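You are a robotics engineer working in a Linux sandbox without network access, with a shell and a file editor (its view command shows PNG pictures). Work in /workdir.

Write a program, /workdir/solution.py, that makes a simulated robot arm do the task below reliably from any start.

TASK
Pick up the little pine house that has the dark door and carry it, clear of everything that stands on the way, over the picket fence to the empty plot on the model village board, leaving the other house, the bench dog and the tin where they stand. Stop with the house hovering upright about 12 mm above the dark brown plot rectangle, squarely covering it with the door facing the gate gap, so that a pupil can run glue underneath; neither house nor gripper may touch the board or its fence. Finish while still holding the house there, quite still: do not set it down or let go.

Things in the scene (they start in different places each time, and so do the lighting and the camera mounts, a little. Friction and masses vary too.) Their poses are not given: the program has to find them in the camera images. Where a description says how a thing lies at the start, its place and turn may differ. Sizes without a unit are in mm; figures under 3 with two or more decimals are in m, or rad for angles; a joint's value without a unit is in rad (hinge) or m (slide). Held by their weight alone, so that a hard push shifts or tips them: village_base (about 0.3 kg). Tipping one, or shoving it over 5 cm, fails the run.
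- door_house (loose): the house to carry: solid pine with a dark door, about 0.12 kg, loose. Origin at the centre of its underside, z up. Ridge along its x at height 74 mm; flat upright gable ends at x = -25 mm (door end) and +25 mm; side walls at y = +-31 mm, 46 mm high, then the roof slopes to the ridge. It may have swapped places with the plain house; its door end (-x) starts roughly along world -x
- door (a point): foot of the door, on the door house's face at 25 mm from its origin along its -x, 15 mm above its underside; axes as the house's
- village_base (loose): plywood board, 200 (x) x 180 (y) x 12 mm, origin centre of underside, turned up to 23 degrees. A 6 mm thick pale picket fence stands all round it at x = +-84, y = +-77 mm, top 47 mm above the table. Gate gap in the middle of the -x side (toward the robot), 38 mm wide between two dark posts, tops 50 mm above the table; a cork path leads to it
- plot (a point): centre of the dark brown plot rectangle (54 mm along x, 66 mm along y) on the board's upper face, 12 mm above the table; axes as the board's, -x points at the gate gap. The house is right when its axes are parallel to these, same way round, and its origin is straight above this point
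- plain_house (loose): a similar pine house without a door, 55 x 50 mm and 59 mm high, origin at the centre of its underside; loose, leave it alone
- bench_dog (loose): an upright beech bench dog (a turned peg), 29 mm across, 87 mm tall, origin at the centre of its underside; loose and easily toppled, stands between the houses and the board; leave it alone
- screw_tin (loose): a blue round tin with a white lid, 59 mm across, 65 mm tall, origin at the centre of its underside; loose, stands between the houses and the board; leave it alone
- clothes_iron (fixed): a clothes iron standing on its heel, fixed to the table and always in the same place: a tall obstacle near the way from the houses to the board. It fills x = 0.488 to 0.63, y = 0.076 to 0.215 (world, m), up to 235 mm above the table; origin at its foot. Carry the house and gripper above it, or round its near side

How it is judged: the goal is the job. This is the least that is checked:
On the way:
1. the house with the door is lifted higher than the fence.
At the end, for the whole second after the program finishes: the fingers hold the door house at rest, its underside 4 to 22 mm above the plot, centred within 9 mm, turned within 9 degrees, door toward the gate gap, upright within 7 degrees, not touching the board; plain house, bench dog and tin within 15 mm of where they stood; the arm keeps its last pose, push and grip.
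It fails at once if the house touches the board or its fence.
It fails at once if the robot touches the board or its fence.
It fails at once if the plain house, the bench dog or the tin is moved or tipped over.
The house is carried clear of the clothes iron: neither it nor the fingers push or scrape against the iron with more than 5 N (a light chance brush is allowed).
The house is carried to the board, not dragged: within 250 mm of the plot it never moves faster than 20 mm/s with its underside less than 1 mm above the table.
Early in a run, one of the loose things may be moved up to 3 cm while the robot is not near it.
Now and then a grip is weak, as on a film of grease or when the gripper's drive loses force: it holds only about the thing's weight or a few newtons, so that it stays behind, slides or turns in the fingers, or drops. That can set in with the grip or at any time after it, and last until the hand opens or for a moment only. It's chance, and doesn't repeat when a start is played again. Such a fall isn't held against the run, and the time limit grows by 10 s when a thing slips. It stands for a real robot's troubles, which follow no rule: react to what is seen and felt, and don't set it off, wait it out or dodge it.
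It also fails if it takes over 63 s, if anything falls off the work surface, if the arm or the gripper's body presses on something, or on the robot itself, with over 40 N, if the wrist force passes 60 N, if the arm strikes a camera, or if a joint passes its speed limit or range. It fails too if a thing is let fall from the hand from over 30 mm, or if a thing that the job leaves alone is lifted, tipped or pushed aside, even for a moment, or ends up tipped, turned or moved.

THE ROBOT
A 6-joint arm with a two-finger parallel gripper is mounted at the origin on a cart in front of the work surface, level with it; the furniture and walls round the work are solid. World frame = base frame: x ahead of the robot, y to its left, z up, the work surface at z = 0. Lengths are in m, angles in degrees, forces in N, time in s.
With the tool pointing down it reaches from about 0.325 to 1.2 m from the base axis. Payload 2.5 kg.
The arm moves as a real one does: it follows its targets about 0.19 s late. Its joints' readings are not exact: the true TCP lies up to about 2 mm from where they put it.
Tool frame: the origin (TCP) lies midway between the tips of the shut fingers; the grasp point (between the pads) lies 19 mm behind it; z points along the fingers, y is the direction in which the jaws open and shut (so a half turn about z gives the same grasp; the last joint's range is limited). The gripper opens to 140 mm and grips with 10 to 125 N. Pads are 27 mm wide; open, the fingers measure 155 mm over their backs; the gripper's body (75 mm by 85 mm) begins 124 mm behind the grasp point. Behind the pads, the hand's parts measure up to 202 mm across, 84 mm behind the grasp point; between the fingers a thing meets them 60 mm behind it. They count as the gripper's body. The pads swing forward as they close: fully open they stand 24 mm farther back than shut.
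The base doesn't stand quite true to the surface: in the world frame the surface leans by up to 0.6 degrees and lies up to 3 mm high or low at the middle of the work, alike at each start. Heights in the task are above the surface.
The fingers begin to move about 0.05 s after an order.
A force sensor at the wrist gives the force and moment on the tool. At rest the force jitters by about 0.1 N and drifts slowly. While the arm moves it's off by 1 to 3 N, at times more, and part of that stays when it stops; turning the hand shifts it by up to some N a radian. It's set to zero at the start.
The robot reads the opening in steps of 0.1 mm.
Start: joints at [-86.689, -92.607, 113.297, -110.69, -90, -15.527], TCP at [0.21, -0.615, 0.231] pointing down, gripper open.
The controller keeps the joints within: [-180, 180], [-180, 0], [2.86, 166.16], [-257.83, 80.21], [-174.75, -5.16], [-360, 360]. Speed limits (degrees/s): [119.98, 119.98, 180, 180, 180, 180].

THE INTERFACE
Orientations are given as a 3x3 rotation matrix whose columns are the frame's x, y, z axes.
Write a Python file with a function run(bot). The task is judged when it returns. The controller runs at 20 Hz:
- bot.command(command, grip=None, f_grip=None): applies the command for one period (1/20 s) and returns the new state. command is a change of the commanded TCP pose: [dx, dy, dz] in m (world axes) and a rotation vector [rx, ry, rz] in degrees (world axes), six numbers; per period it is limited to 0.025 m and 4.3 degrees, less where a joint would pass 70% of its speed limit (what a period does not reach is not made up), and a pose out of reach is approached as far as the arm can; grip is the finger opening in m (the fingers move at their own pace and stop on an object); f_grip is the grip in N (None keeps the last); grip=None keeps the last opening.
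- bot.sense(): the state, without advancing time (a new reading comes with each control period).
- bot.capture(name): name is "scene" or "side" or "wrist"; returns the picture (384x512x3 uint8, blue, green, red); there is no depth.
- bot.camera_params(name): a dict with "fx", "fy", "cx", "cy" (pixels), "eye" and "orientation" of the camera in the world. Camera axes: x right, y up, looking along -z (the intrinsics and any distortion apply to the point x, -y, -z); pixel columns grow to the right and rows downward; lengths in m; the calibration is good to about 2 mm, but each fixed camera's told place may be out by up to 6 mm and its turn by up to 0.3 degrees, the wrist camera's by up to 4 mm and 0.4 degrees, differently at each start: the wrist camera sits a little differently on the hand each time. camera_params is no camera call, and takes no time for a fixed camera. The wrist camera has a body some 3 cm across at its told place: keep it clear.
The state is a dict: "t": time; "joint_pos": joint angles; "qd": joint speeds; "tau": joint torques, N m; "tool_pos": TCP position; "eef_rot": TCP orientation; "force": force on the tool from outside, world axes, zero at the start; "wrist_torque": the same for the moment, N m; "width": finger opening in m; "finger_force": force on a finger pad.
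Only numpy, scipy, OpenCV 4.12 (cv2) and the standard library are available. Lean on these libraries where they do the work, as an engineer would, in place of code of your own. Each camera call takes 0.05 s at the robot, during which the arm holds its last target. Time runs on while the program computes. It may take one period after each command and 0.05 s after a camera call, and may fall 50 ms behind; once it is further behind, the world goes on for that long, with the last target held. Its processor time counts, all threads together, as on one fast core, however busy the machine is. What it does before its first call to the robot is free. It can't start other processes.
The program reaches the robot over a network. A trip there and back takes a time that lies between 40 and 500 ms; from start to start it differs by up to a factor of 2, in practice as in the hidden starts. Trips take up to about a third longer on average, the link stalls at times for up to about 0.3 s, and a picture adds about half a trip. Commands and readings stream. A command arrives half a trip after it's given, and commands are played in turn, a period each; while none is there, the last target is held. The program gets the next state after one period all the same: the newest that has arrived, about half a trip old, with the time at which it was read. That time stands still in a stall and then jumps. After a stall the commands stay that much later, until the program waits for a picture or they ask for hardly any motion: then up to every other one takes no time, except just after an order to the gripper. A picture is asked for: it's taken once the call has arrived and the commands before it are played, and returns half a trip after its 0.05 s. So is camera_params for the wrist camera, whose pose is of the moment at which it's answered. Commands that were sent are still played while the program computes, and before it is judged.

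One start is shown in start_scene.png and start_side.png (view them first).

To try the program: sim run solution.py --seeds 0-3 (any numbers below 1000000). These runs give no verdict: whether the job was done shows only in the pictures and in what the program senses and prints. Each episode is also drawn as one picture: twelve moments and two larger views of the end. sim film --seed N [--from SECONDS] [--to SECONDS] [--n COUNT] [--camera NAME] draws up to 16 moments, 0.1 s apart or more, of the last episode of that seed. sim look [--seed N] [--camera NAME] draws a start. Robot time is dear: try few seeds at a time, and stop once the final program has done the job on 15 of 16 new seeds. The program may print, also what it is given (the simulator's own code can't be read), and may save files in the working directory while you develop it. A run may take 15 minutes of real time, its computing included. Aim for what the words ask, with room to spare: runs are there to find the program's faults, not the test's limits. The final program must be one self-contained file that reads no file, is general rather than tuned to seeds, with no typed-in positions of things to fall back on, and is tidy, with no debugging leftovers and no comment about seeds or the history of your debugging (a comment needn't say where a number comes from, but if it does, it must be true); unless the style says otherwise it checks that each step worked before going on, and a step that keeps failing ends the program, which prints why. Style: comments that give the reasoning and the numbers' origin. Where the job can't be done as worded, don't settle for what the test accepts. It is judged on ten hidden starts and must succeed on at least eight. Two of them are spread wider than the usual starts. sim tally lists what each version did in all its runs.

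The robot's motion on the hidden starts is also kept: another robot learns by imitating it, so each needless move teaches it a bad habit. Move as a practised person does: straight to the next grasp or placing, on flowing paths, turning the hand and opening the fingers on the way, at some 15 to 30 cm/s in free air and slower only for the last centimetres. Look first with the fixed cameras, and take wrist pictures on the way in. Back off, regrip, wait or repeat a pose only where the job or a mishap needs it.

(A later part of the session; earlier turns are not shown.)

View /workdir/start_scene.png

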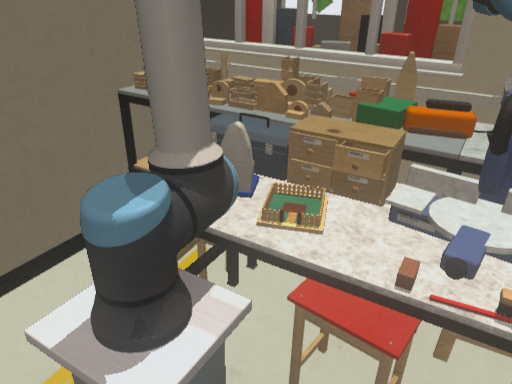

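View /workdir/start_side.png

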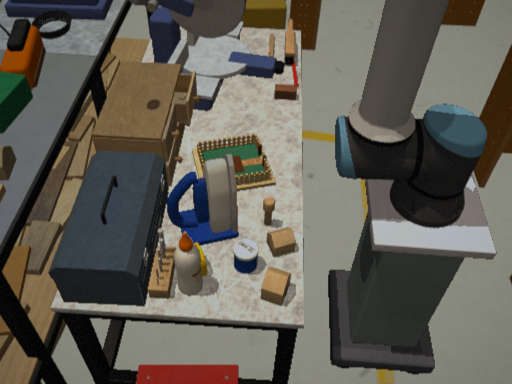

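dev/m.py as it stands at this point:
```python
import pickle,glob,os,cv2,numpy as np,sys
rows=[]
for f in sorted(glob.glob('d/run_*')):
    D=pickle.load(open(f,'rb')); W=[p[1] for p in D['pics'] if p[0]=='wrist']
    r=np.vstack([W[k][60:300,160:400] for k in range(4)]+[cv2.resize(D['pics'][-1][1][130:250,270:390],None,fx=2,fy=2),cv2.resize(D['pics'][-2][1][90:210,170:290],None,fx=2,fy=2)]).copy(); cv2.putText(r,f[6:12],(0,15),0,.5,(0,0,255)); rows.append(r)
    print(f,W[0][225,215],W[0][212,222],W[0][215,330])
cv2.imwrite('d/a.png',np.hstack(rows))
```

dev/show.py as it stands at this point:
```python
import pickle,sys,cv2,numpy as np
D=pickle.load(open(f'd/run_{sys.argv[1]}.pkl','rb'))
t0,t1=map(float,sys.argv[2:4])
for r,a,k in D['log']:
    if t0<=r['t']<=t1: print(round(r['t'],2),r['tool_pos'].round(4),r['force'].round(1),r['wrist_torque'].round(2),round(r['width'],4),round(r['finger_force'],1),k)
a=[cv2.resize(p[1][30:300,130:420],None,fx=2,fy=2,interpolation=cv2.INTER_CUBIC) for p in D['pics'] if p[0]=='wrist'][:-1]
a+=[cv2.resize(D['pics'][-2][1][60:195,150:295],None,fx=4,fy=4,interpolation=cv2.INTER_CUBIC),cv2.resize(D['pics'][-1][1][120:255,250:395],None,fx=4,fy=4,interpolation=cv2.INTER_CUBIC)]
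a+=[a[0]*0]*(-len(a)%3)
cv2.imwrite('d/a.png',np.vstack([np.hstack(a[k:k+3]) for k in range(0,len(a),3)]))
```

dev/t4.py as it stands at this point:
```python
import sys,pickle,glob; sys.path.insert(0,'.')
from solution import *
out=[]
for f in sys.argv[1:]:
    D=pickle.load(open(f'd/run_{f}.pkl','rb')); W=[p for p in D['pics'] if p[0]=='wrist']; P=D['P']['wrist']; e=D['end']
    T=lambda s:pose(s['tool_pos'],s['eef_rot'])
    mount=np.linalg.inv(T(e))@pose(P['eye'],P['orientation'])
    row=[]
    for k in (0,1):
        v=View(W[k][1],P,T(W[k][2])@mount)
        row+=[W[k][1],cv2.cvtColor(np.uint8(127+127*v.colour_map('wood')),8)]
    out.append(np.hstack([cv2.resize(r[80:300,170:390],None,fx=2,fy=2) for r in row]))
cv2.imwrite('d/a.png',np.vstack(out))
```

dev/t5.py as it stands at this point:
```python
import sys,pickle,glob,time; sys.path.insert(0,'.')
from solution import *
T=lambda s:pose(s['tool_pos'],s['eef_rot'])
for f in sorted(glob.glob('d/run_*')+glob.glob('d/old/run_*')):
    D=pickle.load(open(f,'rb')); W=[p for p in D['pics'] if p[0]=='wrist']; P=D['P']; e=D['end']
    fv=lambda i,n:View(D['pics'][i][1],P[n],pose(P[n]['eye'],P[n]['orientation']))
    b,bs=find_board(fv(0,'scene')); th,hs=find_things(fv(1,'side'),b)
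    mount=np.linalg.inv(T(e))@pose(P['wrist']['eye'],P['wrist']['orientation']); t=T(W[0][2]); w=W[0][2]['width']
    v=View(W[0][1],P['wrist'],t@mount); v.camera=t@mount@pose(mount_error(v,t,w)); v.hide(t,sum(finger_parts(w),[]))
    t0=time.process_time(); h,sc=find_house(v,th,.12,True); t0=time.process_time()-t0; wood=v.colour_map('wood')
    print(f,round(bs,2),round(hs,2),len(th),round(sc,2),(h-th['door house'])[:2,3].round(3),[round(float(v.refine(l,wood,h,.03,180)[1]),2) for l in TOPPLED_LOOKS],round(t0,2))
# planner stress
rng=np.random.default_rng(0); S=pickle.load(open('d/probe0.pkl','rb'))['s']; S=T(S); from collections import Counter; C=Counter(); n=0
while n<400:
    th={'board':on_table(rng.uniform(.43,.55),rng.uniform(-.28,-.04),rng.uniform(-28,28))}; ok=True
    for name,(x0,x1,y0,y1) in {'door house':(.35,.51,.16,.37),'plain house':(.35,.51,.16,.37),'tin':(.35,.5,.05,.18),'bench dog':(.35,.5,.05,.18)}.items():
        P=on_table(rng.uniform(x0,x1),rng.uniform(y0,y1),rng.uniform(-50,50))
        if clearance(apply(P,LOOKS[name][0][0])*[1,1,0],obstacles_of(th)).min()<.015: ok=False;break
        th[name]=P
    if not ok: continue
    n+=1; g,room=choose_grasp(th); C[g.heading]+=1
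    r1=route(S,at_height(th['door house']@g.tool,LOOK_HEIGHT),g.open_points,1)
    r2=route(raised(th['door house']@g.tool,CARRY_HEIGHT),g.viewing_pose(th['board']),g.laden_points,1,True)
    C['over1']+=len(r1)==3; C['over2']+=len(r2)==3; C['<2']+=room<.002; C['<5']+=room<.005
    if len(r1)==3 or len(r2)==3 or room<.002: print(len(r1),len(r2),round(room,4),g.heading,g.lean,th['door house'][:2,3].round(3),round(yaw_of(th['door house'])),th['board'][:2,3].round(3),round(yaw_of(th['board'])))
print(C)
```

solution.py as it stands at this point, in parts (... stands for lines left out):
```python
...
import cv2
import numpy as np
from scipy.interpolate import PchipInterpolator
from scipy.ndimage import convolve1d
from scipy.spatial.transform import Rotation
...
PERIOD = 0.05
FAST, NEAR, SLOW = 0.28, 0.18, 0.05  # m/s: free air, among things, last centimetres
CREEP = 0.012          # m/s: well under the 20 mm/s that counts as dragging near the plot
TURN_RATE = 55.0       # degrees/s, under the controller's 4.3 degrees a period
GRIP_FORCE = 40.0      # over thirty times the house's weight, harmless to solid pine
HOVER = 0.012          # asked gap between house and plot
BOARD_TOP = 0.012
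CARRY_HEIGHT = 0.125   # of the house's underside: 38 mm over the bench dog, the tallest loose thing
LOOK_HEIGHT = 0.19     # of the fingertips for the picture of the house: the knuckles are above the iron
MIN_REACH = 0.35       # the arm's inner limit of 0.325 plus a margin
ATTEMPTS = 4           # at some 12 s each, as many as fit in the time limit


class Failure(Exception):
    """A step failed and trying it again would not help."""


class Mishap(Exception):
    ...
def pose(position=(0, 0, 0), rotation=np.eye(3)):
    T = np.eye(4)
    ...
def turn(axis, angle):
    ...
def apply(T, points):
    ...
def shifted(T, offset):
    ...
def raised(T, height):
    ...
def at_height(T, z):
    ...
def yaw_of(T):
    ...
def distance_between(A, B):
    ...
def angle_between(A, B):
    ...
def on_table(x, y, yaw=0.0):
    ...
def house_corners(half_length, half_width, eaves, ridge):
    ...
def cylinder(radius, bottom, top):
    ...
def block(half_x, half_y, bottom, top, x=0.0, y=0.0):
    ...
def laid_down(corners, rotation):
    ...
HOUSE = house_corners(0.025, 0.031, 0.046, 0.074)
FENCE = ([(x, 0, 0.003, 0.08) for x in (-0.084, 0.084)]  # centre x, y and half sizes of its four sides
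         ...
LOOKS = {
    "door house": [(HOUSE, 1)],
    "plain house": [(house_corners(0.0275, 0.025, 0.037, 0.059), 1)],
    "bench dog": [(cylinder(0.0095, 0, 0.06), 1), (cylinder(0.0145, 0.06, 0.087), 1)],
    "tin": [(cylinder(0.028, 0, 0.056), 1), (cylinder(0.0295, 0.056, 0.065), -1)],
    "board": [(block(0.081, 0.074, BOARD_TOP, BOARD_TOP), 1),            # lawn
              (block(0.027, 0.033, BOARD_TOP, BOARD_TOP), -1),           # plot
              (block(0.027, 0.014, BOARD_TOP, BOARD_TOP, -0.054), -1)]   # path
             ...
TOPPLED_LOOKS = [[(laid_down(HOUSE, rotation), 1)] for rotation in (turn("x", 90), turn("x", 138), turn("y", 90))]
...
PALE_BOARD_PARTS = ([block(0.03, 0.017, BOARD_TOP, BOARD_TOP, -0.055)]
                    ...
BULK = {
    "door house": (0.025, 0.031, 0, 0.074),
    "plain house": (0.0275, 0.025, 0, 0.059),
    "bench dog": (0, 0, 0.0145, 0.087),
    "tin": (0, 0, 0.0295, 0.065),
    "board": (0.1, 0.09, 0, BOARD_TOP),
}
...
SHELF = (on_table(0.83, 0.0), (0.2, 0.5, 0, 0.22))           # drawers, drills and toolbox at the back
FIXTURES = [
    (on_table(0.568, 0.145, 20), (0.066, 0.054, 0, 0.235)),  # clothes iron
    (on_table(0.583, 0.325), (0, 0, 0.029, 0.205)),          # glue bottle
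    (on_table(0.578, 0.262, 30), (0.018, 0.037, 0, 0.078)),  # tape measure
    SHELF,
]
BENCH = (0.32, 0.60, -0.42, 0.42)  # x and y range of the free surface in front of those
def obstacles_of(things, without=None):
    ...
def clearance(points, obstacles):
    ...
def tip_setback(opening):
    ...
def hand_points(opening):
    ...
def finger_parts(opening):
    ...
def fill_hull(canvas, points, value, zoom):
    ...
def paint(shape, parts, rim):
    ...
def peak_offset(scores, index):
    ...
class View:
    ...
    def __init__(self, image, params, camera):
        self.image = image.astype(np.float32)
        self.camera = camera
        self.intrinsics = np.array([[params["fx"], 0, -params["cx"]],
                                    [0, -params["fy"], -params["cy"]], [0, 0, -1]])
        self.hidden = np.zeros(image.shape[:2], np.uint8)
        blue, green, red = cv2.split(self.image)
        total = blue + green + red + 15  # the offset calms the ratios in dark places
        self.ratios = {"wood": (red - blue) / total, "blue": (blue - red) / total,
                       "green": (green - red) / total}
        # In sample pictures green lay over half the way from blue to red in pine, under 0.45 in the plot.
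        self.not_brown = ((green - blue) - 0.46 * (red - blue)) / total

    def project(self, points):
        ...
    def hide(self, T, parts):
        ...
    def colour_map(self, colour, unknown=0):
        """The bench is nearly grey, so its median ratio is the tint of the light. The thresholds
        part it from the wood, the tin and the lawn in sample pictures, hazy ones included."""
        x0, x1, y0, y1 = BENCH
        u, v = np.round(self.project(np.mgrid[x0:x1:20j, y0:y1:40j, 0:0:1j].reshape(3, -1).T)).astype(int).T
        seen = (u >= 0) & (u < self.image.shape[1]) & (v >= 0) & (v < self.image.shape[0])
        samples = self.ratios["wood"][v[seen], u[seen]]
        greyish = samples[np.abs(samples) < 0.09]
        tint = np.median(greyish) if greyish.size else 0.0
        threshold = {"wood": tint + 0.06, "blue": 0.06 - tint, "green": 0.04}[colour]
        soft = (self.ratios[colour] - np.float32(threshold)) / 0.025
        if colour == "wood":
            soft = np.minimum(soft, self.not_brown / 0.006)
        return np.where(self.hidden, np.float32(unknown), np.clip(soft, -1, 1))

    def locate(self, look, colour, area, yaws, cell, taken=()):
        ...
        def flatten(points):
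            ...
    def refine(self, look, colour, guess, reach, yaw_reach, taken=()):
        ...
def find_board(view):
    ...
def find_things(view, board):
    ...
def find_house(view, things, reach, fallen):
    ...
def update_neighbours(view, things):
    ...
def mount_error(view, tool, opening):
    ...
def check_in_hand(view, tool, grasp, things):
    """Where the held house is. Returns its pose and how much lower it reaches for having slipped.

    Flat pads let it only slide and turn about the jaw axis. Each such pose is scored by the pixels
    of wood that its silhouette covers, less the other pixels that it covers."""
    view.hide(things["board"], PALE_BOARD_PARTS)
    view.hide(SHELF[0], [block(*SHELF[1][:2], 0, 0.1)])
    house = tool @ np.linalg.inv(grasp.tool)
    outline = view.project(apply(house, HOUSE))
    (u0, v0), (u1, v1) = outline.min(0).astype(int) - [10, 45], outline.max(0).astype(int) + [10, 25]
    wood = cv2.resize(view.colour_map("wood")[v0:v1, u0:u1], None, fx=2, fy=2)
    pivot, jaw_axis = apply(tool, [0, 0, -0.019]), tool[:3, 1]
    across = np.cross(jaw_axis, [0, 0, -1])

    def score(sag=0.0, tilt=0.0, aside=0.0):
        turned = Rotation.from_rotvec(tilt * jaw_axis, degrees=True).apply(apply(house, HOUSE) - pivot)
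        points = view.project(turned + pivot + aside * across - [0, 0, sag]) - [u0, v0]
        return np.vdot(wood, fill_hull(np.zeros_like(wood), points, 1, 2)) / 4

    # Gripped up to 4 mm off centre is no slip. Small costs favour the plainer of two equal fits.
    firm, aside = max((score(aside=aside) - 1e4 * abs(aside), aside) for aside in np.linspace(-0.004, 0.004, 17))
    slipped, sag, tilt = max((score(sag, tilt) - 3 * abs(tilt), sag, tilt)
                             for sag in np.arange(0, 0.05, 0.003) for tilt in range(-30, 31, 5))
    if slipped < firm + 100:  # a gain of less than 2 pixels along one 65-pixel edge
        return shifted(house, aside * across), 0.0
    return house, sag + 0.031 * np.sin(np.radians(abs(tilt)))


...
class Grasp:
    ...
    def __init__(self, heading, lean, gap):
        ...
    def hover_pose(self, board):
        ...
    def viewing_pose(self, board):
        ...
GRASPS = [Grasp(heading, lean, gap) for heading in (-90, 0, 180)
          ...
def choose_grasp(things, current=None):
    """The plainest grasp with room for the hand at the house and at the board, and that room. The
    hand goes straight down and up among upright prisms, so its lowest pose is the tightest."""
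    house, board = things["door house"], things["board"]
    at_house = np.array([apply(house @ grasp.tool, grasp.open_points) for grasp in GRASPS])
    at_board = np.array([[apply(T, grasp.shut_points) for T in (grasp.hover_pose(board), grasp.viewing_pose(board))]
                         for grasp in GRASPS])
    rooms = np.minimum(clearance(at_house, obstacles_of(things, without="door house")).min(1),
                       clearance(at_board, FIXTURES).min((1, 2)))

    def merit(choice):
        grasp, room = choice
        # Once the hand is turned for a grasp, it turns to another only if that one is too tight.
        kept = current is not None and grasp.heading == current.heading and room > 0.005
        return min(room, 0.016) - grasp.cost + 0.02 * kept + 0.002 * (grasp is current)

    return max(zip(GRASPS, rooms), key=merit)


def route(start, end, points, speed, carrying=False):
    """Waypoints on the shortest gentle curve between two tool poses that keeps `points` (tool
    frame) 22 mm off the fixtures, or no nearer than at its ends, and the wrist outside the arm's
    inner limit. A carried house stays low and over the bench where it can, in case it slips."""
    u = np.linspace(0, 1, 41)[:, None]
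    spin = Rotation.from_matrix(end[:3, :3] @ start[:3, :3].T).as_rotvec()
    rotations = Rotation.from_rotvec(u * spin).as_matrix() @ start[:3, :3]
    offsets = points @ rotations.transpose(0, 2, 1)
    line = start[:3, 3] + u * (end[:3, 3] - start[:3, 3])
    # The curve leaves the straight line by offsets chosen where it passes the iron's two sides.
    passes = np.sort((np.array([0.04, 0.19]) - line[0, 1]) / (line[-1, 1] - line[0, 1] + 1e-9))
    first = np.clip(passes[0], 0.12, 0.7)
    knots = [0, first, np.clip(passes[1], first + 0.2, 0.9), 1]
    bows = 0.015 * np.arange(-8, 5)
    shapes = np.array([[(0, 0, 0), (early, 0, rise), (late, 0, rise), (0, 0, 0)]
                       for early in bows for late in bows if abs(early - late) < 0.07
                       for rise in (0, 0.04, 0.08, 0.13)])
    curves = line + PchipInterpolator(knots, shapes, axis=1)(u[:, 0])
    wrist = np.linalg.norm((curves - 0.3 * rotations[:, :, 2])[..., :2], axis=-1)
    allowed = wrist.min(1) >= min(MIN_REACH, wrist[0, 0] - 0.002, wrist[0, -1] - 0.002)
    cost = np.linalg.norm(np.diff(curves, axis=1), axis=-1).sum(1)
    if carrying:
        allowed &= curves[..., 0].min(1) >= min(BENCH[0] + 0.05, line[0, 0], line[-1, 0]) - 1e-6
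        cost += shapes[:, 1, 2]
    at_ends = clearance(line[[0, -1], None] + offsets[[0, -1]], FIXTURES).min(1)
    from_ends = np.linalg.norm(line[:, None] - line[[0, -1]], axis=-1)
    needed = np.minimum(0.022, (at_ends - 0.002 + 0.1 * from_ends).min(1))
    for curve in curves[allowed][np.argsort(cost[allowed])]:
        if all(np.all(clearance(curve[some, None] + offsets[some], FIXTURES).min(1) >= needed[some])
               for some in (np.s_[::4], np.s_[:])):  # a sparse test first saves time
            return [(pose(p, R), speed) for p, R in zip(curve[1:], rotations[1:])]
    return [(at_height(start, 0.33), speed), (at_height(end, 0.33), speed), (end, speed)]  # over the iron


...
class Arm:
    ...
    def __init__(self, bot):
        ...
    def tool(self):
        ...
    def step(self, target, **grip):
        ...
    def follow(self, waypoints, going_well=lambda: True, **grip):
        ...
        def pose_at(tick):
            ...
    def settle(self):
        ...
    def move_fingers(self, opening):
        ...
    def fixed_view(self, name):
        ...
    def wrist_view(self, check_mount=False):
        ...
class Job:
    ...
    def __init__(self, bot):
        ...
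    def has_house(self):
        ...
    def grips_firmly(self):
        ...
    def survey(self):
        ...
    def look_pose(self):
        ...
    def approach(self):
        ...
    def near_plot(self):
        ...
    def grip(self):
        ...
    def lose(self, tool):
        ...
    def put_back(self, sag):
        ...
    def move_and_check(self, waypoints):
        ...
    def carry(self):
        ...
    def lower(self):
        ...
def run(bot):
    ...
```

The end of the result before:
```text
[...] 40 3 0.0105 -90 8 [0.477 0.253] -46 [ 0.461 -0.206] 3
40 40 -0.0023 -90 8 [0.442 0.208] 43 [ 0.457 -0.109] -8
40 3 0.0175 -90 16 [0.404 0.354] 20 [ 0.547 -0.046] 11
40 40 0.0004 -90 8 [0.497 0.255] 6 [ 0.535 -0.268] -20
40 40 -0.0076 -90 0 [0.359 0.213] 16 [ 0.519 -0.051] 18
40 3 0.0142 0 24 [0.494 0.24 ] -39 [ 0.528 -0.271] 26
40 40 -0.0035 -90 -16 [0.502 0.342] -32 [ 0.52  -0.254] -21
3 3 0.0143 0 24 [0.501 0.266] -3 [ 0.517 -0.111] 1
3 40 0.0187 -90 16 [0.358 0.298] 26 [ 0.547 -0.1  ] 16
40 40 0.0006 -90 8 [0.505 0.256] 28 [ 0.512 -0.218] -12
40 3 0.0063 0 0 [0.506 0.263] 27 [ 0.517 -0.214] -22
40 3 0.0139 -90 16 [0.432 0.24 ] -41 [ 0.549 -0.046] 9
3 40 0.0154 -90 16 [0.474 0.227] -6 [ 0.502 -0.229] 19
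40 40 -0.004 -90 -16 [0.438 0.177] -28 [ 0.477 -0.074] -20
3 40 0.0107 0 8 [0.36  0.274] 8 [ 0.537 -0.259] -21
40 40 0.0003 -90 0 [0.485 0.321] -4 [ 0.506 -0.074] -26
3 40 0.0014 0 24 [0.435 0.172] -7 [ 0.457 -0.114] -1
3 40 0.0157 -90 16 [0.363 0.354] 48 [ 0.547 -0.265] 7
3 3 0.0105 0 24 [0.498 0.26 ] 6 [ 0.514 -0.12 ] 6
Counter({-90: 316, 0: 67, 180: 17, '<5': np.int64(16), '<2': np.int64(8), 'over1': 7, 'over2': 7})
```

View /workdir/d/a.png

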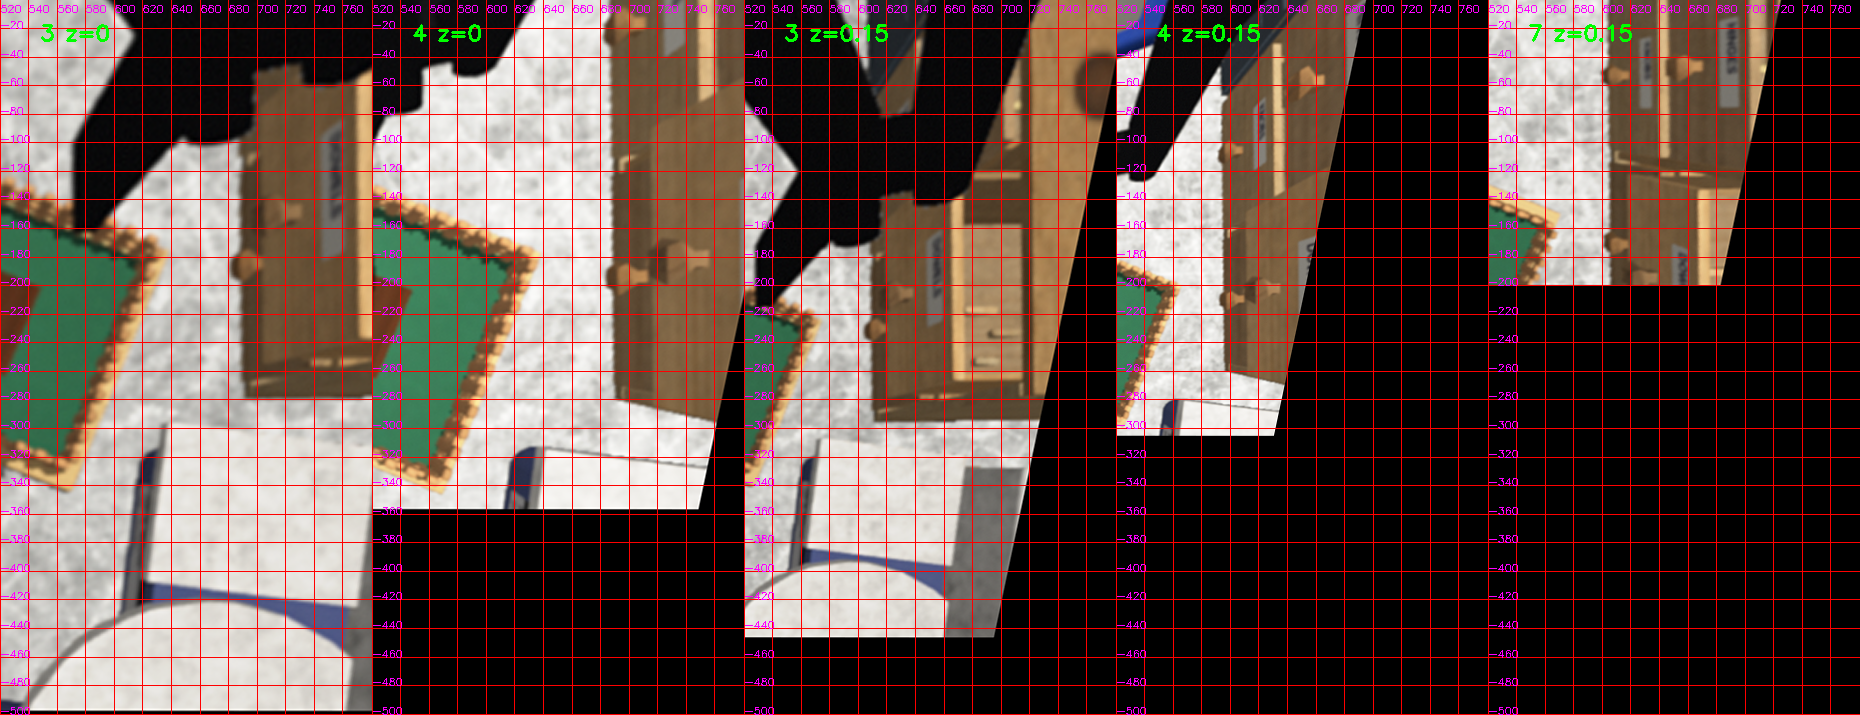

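```bash
cd /workdir; python3 - <<'E'
s=open('solution.py').read()
def rep(a,b):
    global s
    assert s.count(a)==1,a
    s=s.replace(a,b)
rep("MIN_REACH = 0.35       # the arm's inner limit of 0.325 plus a margin\n","MIN_REACH = 0.325      # the arm's inner limit, taken to hold for the wrist when the hand leans\nWRIST_BACK = 0.36      # rough distance from the TCP back to the wrist's joints\n")
rep('''    at_board = np.array([[apply(T, grasp.shut_points) for T in (grasp.hover_pose(board), grasp.viewing_pose(board))]
                         for grasp in GRASPS])
''','''    stops = [(grasp.hover_pose(board), grasp.viewing_pose(board)) for grasp in GRASPS]
    at_board = np.array([[apply(T, grasp.shut_points) for T in poses] for grasp, poses in zip(GRASPS, stops)])
''')
rep('''                       clearance(at_board, FIXTURES).min((1, 2)))
''','''                       clearance(at_board, FIXTURES).min((1, 2)))
    wrists = np.array([[apply(T, [0, 0, -WRIST_BACK])[:2] for T in (house @ grasp.tool, *poses)]
                       for grasp, poses in zip(GRASPS, stops)])
    rooms = np.minimum(rooms, np.linalg.norm(wrists, axis=-1).min(1) - MIN_REACH)
''')
rep("curves - 0.3 * rot","curves - WRIST_BACK * rot")
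rep("min(MIN_REACH, wrist","min(MIN_REACH + 0.02, wrist")
rep("np.arange(-8, 5)","np.arange(-8, 7)")
rep("(0, 0.04, 0.08, 0.13)","(0, 0.04, 0.08, 0.13, 0.2)")
rep('''    return [(at_height(start, 0.33), speed), (at_height(end, 0.33), speed), (end, speed)]  # over the iron
''','''    # No curve will do: go straight up until a held house is over the iron's top, and well out.
    middle = pose([max(line[20, 0], 0.48), line[20, 1], 0.33], rotations[20])
    return [(T, speed) for T in (at_height(start, 0.33), middle, at_height(end, 0.33), end)]
''')
rep('''    """The plainest grasp with room for the hand at the house and at the board, and that room. The
    hand goes straight down and up among upright prisms, so its lowest pose is the tightest."""''','''    """The plainest grasp with room for hand and arm at the house and at the board, and that room.
    The hand goes straight down and up among upright prisms, so its lowest pose is the tightest."""''')
open('solution.py','w').write(s)
E
sed -i 's/len(r\([12]\))==3/len(r\1)==4/g' dev/t5.py; python3 dev/t5.py | tail -n +15
cat > dev/inj.py <<'E'

# fault injection (development only)
class Inj:
    def __init__(s,b,mode): s.b=b; s.mode=mode; s.n=None; s.done=False; s.held=None; s.k=0
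    def __getattr__(s,n): return getattr(s.b,n)
    def command(s,c,**k):
        st=s.b.sense(); z,y=st['tool_pos'][2],st['tool_pos'][1]
        holding=st['finger_force']>20
        trig={'slide':y<.12,'behind':True,'lowdrop':z>.028,'weak':y<.1,'dip':y<.1,'weakend':y<0 and z<.08}[s.mode]
        if s.n is None and holding and trig and (s.mode!='behind' or c[2]>1e-5): s.n=0; s.held=st; print('inject',s.mode,'at',st['t'],st['tool_pos'])
        fake=None
        if s.n is not None and not s.done:
            s.n+=1
            if s.mode=='slide':
                if s.n==1: k=dict(grip=s.held['width']+.0025)
                if s.n==2: k=dict(grip=0.)
                fake=s.held; s.done=s.n>10
            if s.mode in('behind','lowdrop'):
                if s.n==1: k=dict(grip=.07)
                if z>.085 and not s.k: k=dict(grip=0.); s.k=s.n
                fake=s.held; s.done=bool(s.k) and s.n>s.k+4
            if s.mode in('weak','dip','weakend'):
                fake=dict(width=st['width'],finger_force=3.); s.done=s.n>3 if s.mode=='dip' else (k.get('grip') or 0)>.06
        r=dict(s.b.command(c,**k)); s.fake=None if s.done else fake
        if fake: r['width'],r['finger_force']=fake['width'],fake['finger_force']
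        return r
    def sense(s):
        r=dict(s.b.sense())
        if getattr(s,'fake',None): r['finger_force']=s.fake['finger_force']
        return r
_run0=_run
def _run(r): _run0(Inj(r,MODE))
E
i=0; for m in slide behind weakend dip; do (cat solution.py dev/tail.py; echo "MODE='$m'"; cat dev/inj.py) > dev/i_$m.py; sim run dev/i_$m.py --seeds $((4+i)) ; i=$((i+1)); done
```

```text
40 40 -0.0023 -90 8 [0.442 0.208] 43 [ 0.457 -0.109] -8
40 40 0.0004 -90 8 [0.497 0.255] 6 [ 0.535 -0.268] -20
40 40 -0.0076 -90 0 [0.359 0.213] 16 [ 0.519 -0.051] 18
40 4 0.0142 0 24 [0.494 0.24 ] -39 [ 0.528 -0.271] 26
40 40 -0.0035 -90 -16 [0.502 0.342] -32 [ 0.52  -0.254] -21
40 4 0.0159 0 16 [0.501 0.266] -3 [ 0.517 -0.111] 1
40 40 0.0006 -90 8 [0.505 0.256] 28 [ 0.512 -0.218] -12
40 40 -0.004 -90 -16 [0.438 0.177] -28 [ 0.477 -0.074] -20
40 40 0.0003 -90 0 [0.485 0.321] -4 [ 0.506 -0.074] -26
40 40 -0.0017 180 -16 [0.435 0.172] -7 [ 0.457 -0.114] -1
40 4 0.0089 0 16 [0.498 0.26 ] 6 [ 0.514 -0.12 ] 6
Counter({-90: 316, 0: 65, 180: 19, '<5': np.int64(16), '<2': np.int64(8), 'over2': 3, 'over1': 0})
seed 4: ran (53.67 s, 0.62 s of it while the program computed)
  peaks (forces smoothed over 0.04 s; joint_speed as a share of its limit): {'wrist_N': 12.23, 'joint_speed': 0.41}
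  printed:
    inject slide at 9.5667 [0.4103971  0.11043576 0.14441007]
    Mishap: the grip did not hold, so the house was put down.
    Mishap: the grip did not hold, so the house was put down.
    Mishap: the grip did not hold, so the house was put down.
    Mishap: the grip did not hold, so the house was put down.
    Stopped: the house was not delivered in 4 attempts.
    key 404386 pics at [0.28, 0.57, 5.4, 11.05, 17.28, 22.93, 29.22, 34.9, 41.39, 47.08]
    find_board (([0.4887, -0.1798], -19.8), 0.96)
    find_things (([0.4368, 0.3408], 0.6), 0.93, 5)
    choose_grasp (-90, 0, 0.076, 0.0481)
    mount_error [-0.6, -2.4, 0.0]
    find_house (([0.4297, 0.3569], 1.1), 0.73)
    choose_grasp (-90, 0, 0.076, 0.056)
    check_in_hand ('aside', 0.0, 'sag', 0.018, 'board', ([0.491, -0.1835], -19.0))
    mount_error [-0.0, 0.2, 0.0]
    find_house (([0.4275, 0.3609], 7.6), 0.73)
    choose_grasp (-90, 0, 0.076, 0.0591)
    check_in_hand ('aside', 0.0, 'sag', 0.006, 'board', ([0.491, -0.1836], -19.0))
    mount_error [-0.0, -0.1, 0.0]
    find_house (([0.4258, 0.3655], 7.0), 0.67)
    choose_grasp (-90, 0, 0.076, 0.062)
    check_in_hand ('aside', 0.0, 'sag', 0.006, 'board', ([0.4911, -0.1834], -19.1))
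    mount_error [0.0, -0.1, 0.0]
    find_house (([0.4241, 0.3685], 5.5), 0.66)
    choose_grasp (-90, 0, 0.076, 0.0643)
    check_in_hand ('aside', 0.0, 'sag', 0.006, 'board', ([0.4911, -0.1835], -19.0))
seed 4 drawn, picture: /workdir/pics/film_22_4.png
1 run
seed 5: ran (20.12 s, 0.38 s of it while the program computed)
  peaks (forces smoothed over 0.04 s; joint_speed as a share of its limit): {'wrist_N': 14.59, 'joint_speed': 0.39}
  printed:
    inject behind at 6.9667 [0.42188721 0.19929241 0.02164815]
    Mishap: the house slipped out of the fingers.
    Holding the house over the plot, seen 1.6 mm off centre and turned by 1.2 degrees.
    key 426282 pics at [0.33, 0.63, 4.86, 10.78, 16.12, 17.85]
    find_board (([0.4577, -0.1967], -10.4), 0.97)
    find_things (([0.3991, 0.2083], -38.7), 0.91, 5)
    choose_grasp (-90, 0, 0.076, 0.0234)
    mount_error [-1.6, -3.8, 0.0]
    find_house (([0.4179, 0.1953], -41.3), 0.96)
    choose_grasp (-90, -16, 0.076, 0.0172)
    mount_error [-0.3, -0.4, 0.0]
    find_house (([0.4187, 0.1948], -40.9), 0.96)
    choose_grasp (-90, -16, 0.076, 0.0166)
    check_in_hand ('aside', 0.0, 'sag', 0.0, 'board', ([0.4559, -0.1992], -10.0))
    check_in_hand ('aside', 0.5, 'sag', 0.0, 'board', ([0.4563, -0.2002], -11.2))
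seed 5 drawn, picture: /workdir/pics/film_23_5.png
1 run
seed 6: ran (26.61 s, 0.35 s of it while the program computed)
  peaks (forces smoothed over 0.04 s; joint_speed as a share of its limit): {'wrist_N': 12.84, 'joint_speed': 0.39}
  printed:
    inject weakend at 10.5833 [ 0.49492477 -0.12606772  0.07636562]
    Mishap: the grip did not hold, so the house was put down.
    Holding the house over the plot, seen 2.0 mm off centre and turned by 1.7 degrees.
    key 400636 pics at [0.23, 0.45, 4.78, 9.58, 11.22, 17.46, 20.38, 23.06, 24.64]
    find_board (([0.502, -0.1199], -5.9), 0.96)
    find_things (([0.402, 0.2142], 7.0), 0.94, 5)
    choose_grasp (-90, 0, 0.076, 0.033)
    mount_error [-2.1, 0.5, 0.0]
    find_house (([0.3842, 0.2015], 8.3), 0.96)
    choose_grasp (-90, 0, 0.076, 0.0371)
    check_in_hand ('aside', 0.5, 'sag', 0.0, 'board', ([0.494, -0.1282], -5.9))
    check_in_hand ('aside', 0.0, 'sag', 0.0, 'board', ([0.494, -0.1282], -5.9))
    mount_error [0.2, -0.2, 0.0]
    find_house (([0.3842, 0.2018], 7.7), 0.97)
    choose_grasp (-90, 0, 0.076, 0.037)
    check_in_hand ('aside', 0.0, 'sag', 0.0, 'board', ([0.494, -0.1282], -5.9))
    check_in_hand ('aside', 1.0, 'sag', 0.0, 'board', ([0.4939, -0.1283], -5.7))
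    check_in_hand ('aside', 1.0, 'sag', 0.0, 'board', ([0.4938, -0.1273], -7.3))
seed 6 drawn, picture: /workdir/pics/film_24_6.png
1 run
seed 7: ran (14.82 s, 0.22 s of it while the program computed)
  peaks (forces smoothed over 0.04 s; joint_speed as a share of its limit): {'wrist_N': 10.98, 'joint_speed': 0.41}
  printed:
    inject dip at 9.1333 [0.42509358 0.09604519 0.14406623]
    Holding the house over the plot, seen 0.9 mm off centre and turned by 0.1 degrees.
    key 399500 pics at [0.22, 0.44, 4.97, 9.92, 11.05, 12.87]
    find_board (([0.5134, -0.0716], -12.6), 0.95)
    find_things (([0.4393, 0.3401], 6.0), 0.96, 5)
    choose_grasp (-90, 0, 0.076, 0.0421)
    mount_error [0.1, -0.2, 0.0]
    find_house (([0.4387, 0.3391], 6.4), 0.97)
    choose_grasp (-90, 0, 0.076, 0.0414)
    check_in_hand ('aside', 2.0, 'sag', 0.0, 'board', ([0.5134, -0.0716], -12.6))
    check_in_hand ('aside', 2.0, 'sag', 0.0, 'board', ([0.5428, -0.0628], -13.2))
    check_in_hand ('aside', 1.5, 'sag', 0.0, 'board', ([0.5425, -0.0633], -13.3))
seed 7 drawn, picture: /workdir/pics/film_25_7.png
1 run
```

```bash
cd /workdir; sed -i 's/for k in (0,1):/for k in KS:/; s/^out=\[\]/out=[]; KS=eval(sys.argv.pop(1))/' dev/t4.py; python3 dev/t4.py "(0,1)" 404386; cp d/a.png d/b.png;  python3 dev/t4.py "(2,3)" 404386; python3 -c "
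import cv2,numpy as np
cv2.imwrite('d/b.png',np.vstack([cv2.imread('d/b.png'),cv2.imread('d/a.png')]))"; python3 dev/show.py 400636 19.2 21 | cut -c1-130
```

View /workdir/d/b.png

```text
19.22 [0.3842 0.2018 0.0217] [ 0.   0.1 -0.3] [ 0.02 -0.   -0.01] 0.075 0.0 {}
19.27 [0.3842 0.2018 0.0212] [ 0.   0.  -0.3] [0.01 0.   0.  ] 0.0641 0.0 {}
19.32 [0.3841 0.2018 0.0208] [ 0.2  0.  -0. ] [ 0.01 -0.    0.  ] 0.0515 0.0 {}
19.37 [0.3846 0.2018 0.0209] [0.5 0.2 4.2] [-0.05  0.05  0.  ] 0.0492 40.4 {}
19.42 [0.3846 0.2018 0.0209] [-1.5 -0.1  9.5] [-0.1  0.7 -0. ] 0.0492 40.9 {}
19.47 [0.3847 0.2018 0.0209] [-1.9 -0.1 10.3] [-0.13  0.8   0.  ] 0.0492 40.8 {}
19.52 [0.3848 0.2018 0.0209] [-2.  -0.1 10.6] [-0.12  0.82 -0.  ] 0.0492 40.9 {}
19.57 [0.3848 0.2018 0.0209] [-1.9 -0.1 11. ] [-0.13  0.83 -0.  ] 0.0492 40.9 {}
19.62 [0.3847 0.2018 0.0208] [0.7 0.3 4.9] [ 0.12 -0.18 -0.01] 0.0492 40.7 {}
19.67 [0.3846 0.2018 0.0207] [ 0.3 -0.   1.3] [ 0.01 -0.09 -0.  ] 0.0497 15.8 {}
19.72 [0.3844 0.2018 0.0206] [0.6 0.  1.1] [ 0.03 -0.13 -0.  ] 0.0498 8.1 {}
19.77 [0.3842 0.2018 0.0207] [ 0.2 -0.3 -0.8] [ 0.01 -0.01  0.  ] 0.0498 7.4 {}
19.82 [0.3841 0.2018 0.0211] [ 0.3 -0.  -0.9] [ 0.01 -0.01 -0.01] 0.0498 7.2 {}
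19.87 [0.3841 0.2018 0.0221] [ 0.7  0.1 -1.2] [ 0.01 -0.02  0.01] 0.0498 7.0 {}
19.92 [0.3841 0.2018 0.0235] [-0.1  0.1 -1. ] [ 0.01  0.02 -0.  ] 0.0498 6.7 {}
19.97 [0.3842 0.2018 0.0252] [ 0.2  0.1 -0.7] [ 0.01  0.   -0.  ] 0.0491 40.5 {}
20.02 [0.3842 0.2018 0.0266] [ 0.2  0.2 -0.2] [0.01 0.01 0.01] 0.0491 40.5 {}
20.07 [0.3842 0.2018 0.0276] [ 0.1  0.4 -0.7] [ 0.01 -0.   -0.01] 0.0491 40.5 {}
20.43 [0.3842 0.2018 0.0293] [ 0.1  0.1 -0.8] [ 0.02 -0.   -0.  ] 0.0491 40.5 {}
20.48 [0.3841 0.2018 0.0293] [ 0.1  0.1 -0.9] [ 0.02  0.01 -0.  ] 0.0491 40.5 {}
20.52 [0.3842 0.2018 0.0294] [ 0.   0.  -0.9] [ 0.01 -0.01 -0.  ] 0.0491 40.5 {}
20.57 [0.3842 0.2018 0.0294] [ 0.2 -0.  -0.9] [0.01 0.   0.01] 0.0491 40.5 {}
20.62 [0.3841 0.2018 0.0295] [-0.1 -0.  -1.2] [ 0.02  0.01 -0.  ] 0.0491 40.5 {}
20.68 [0.3841 0.2018 0.0301] [-0.1  0.1 -1.6] [ 0.01 -0.01 -0.  ] 0.0491 40.5 {}
20.73 [0.384  0.2018 0.0313] [-0.   0.1 -1.5] [ 0.01 -0.01 -0.01] 0.0491 40.5 {}
20.77 [0.384  0.2017 0.0337] [ 0.  -0.4 -1.6] [ 0.01  0.   -0.  ] 0.0491 40.5 {}
20.82 [0.384  0.2018 0.0372] [-0.2 -0.3 -0.9] [ 0.02 -0.01 -0.  ] 0.0491 40.5 {}
20.87 [0.384  0.2018 0.0409] [-0.1 -0.4 -1.3] [0.01 0.   0.  ] 0.0491 40.5 {}
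20.93 [0.384  0.2018 0.0475] [-0.1  0.1 -1.4] [ 0.01 -0.   -0.  ] 0.0491 40.5 {}
20.97 [0.3842 0.2017 0.0531] [-0.4  0.9 -1. ] [ 0.01  0.01 -0.  ] 0.0491 40.5 {}
```

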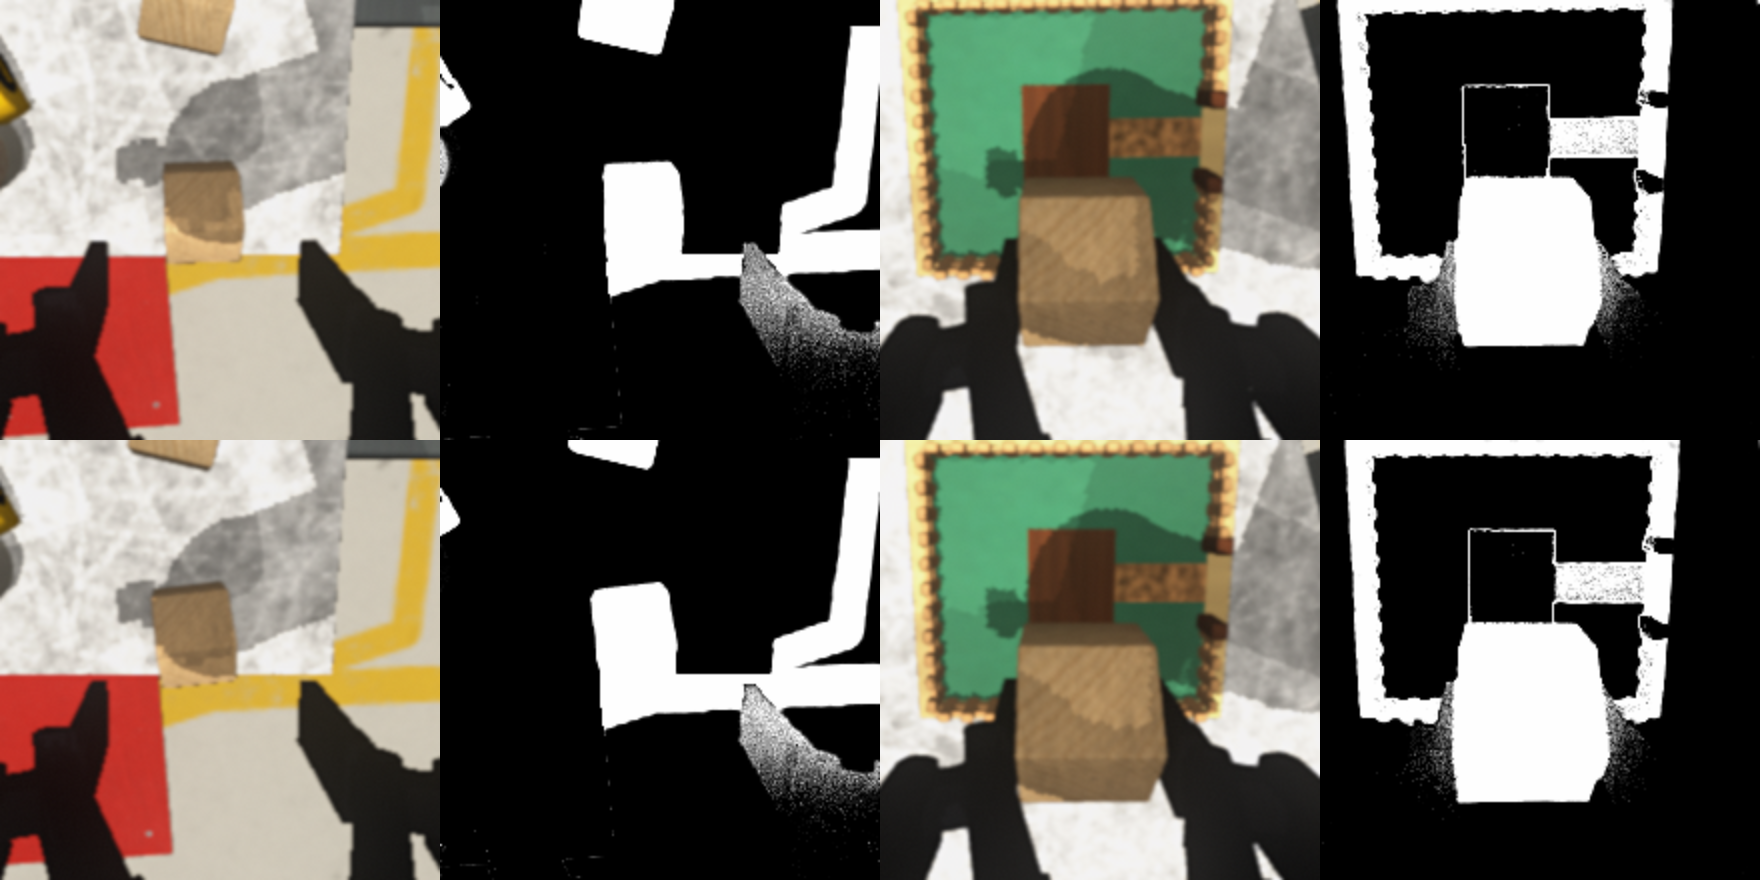

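```bash
cd /workdir; python3 - <<'E'
import pickle,glob,numpy as np
q=lambda a:(a[...,1]-a[...,0])/(a.sum(-1)+15)
for f in sorted(glob.glob('d/run_*')+glob.glob('d/old/run_*')):
    D=pickle.load(open(f,'rb')); W=[p[1].astype(float) for p in D['pics'] if p[0]=='wrist']
    im=W[0]; h=(im[...,1]-im[...,0])/(im[...,2]-im[...,0]+1e-3); y=(h>.72)&(h<.95)&(q(im)>.15)
    print(f,np.percentile(q(W[-1][200:260,250:300]),[1,50,99]).round(3),np.percentile(q(W[-1][186:196,255:295]),[99]).round(3),np.percentile(q(im)[y],[15,50]).round(3) if y.any() else '')
s=open('solution.py').read()
def rep(a,b):
    global s
    assert s.count(a)==1,a
    s=s.replace(a,b)
rep('''        # In sample pictures green lay over half the way from blue to red in pine, under 0.45 in the plot.
        self.not_brown = ((green - blue) - 0.46 * (red - blue)) / total
''','''        # Limits from sample pictures: green lies over half the way from blue to red in pine and under
        # 0.45 in the brown plot; pine is less yellow than the tape measure and the floor's lines.
        self.pine_hue = np.minimum(((green - blue) - 0.46 * (red - blue)) / total / 0.006,
                                   (0.19 - (green - blue) / total) / 0.015)
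''')
rep("self.not_brown / 0.006)","self.pine_hue)")
rep('''    # Gripped up to 4 mm off centre is no slip. Small costs favour the plainer of two equal fits.
    firm, aside = max((score(aside=aside) - 1e4 * abs(aside), aside) for aside in np.linspace(-0.004, 0.004, 17))
''','''    # Gripped a little off centre is no slip. Small costs favour the plainer of two equal fits.
    firm, aside = max((score(aside=aside) - 4e6 * aside ** 2, aside) for aside in np.linspace(-0.008, 0.008, 33))
''')
open('solution.py','w').write(s)
E
python3 dev/t5.py | head -19;  python3 dev/t4.py "(0,2)" 404386 404032 2>/dev/null || python3 dev/t4.py "(0,2)" 404386
```

View /workdir/d/a.png

```text
d/old/run_402865.pkl [0.108 0.114 0.123] [0.139] [0.201 0.279]
d/old/run_404032.pkl [0.106 0.113 0.122] [0.12] [0.208 0.279]
d/old/run_407820.pkl [0.118 0.125 0.132] [0.129] [0.237 0.299]
d/old/run_415368.pkl [0.111 0.117 0.125] [0.124] [0.208 0.245]
d/old/run_416072.pkl [0.098 0.106 0.113] [0.111] [0.205 0.281]
d/old/run_416152.pkl [0.087 0.104 0.112] [0.11] [0.218 0.259]
d/old/run_416513.pkl [0.102 0.109 0.117] [0.117] [0.187 0.253]
d/old/run_430574.pkl [0.103 0.109 0.117] [0.119] [0.228 0.267]
d/run_399500.pkl [0.097 0.104 0.114] [0.115] [0.23  0.282]
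d/run_399607.pkl [0.089 0.097 0.107] [0.107] [0.215 0.282]
d/run_399799.pkl [0.105 0.112 0.12 ] [0.12] [0.236 0.293]
d/run_400636.pkl [0.101 0.109 0.118] [0.12] [0.225 0.286]
d/run_404386.pkl [0.062 0.104 0.111] [0.111] [0.214 0.256]
d/run_405849.pkl [0.111 0.117 0.125] [0.127] [0.199 0.265]
d/run_410616.pkl [0.108 0.119 0.128] [0.123] [0.228 0.29 ]
d/run_411990.pkl [0.094 0.102 0.111] [0.109] [0.238 0.29 ]
d/run_426282.pkl [0.11  0.119 0.138] [0.127] [0.217 0.273]
d/run_427891.pkl [0.098 0.105 0.114] [0.116] [0.231 0.291]
d/old/run_402865.pkl 0.92 0.94 5 0.96 [ 0.001 -0.006] [0.84, 0.83, 0.84] 0.1
d/old/run_404032.pkl 0.96 0.91 5 0.96 [-0.007  0.012] [0.87, 0.87, 0.79] 0.11
d/old/run_407820.pkl 0.95 0.94 4 0.96 [0.002 0.009] [0.83, 0.83, 0.87] 0.11
d/old/run_415368.pkl 0.97 0.94 5 0.97 [-0.008 -0.015] [0.87, 0.87, 0.83] 0.1
d/old/run_416072.pkl 0.96 0.92 5 0.95 [ 0.006 -0.001] [0.81, 0.81, 0.81] 0.11
d/old/run_416152.pkl 0.97 0.96 5 0.97 [-0.025 -0.005] [0.82, 0.84, 0.88] 0.11
d/old/run_416513.pkl 0.97 0.92 5 0.97 [-0.014  0.008] [0.85, 0.83, 0.83] 0.11
d/old/run_430574.pkl 0.97 0.94 5 0.95 [-0.004  0.   ] [0.81, 0.79, 0.81] 0.11
d/run_399500.pkl 0.95 0.96 5 0.97 [-0.001 -0.001] [0.87, 0.88, 0.82] 0.11
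d/run_399607.pkl 0.93 0.95 5 0.97 [-0.016 -0.013] [0.82, 0.82, 0.82] 0.11
d/run_399799.pkl 0.96 0.94 4 0.97 [ 0.003 -0.005] [0.88, 0.89, 0.83] 0.11
d/run_400636.pkl 0.96 0.94 5 0.96 [-0.018 -0.013] [0.86, 0.87, 0.83] 0.11
d/run_404386.pkl 0.96 0.93 5 0.94 [-0.007  0.016] [0.87, 0.87, 0.79] 0.11
d/run_405849.pkl 0.97 0.93 5 0.96 [-0.002 -0.001] [0.86, 0.85, 0.83] 0.1
d/run_410616.pkl 0.96 0.94 5 0.95 [0.001 0.   ] [0.82, 0.82, 0.85] 0.11
d/run_411990.pkl 0.97 0.93 5 0.77 [-0.028 -0.   ] [0.68, 0.66, 0.71] 0.11
d/run_426282.pkl 0.97 0.91 5 0.96 [ 0.019 -0.013] [0.88, 0.88, 0.81] 0.1
d/run_427891.pkl 0.97 0.93 5 0.96 [-0.025 -0.011] [0.86, 0.86, 0.83] 0.11
40 40 -0.0023 -90 8 [0.442 0.208] 43 [ 0.457 -0.109] -8
```

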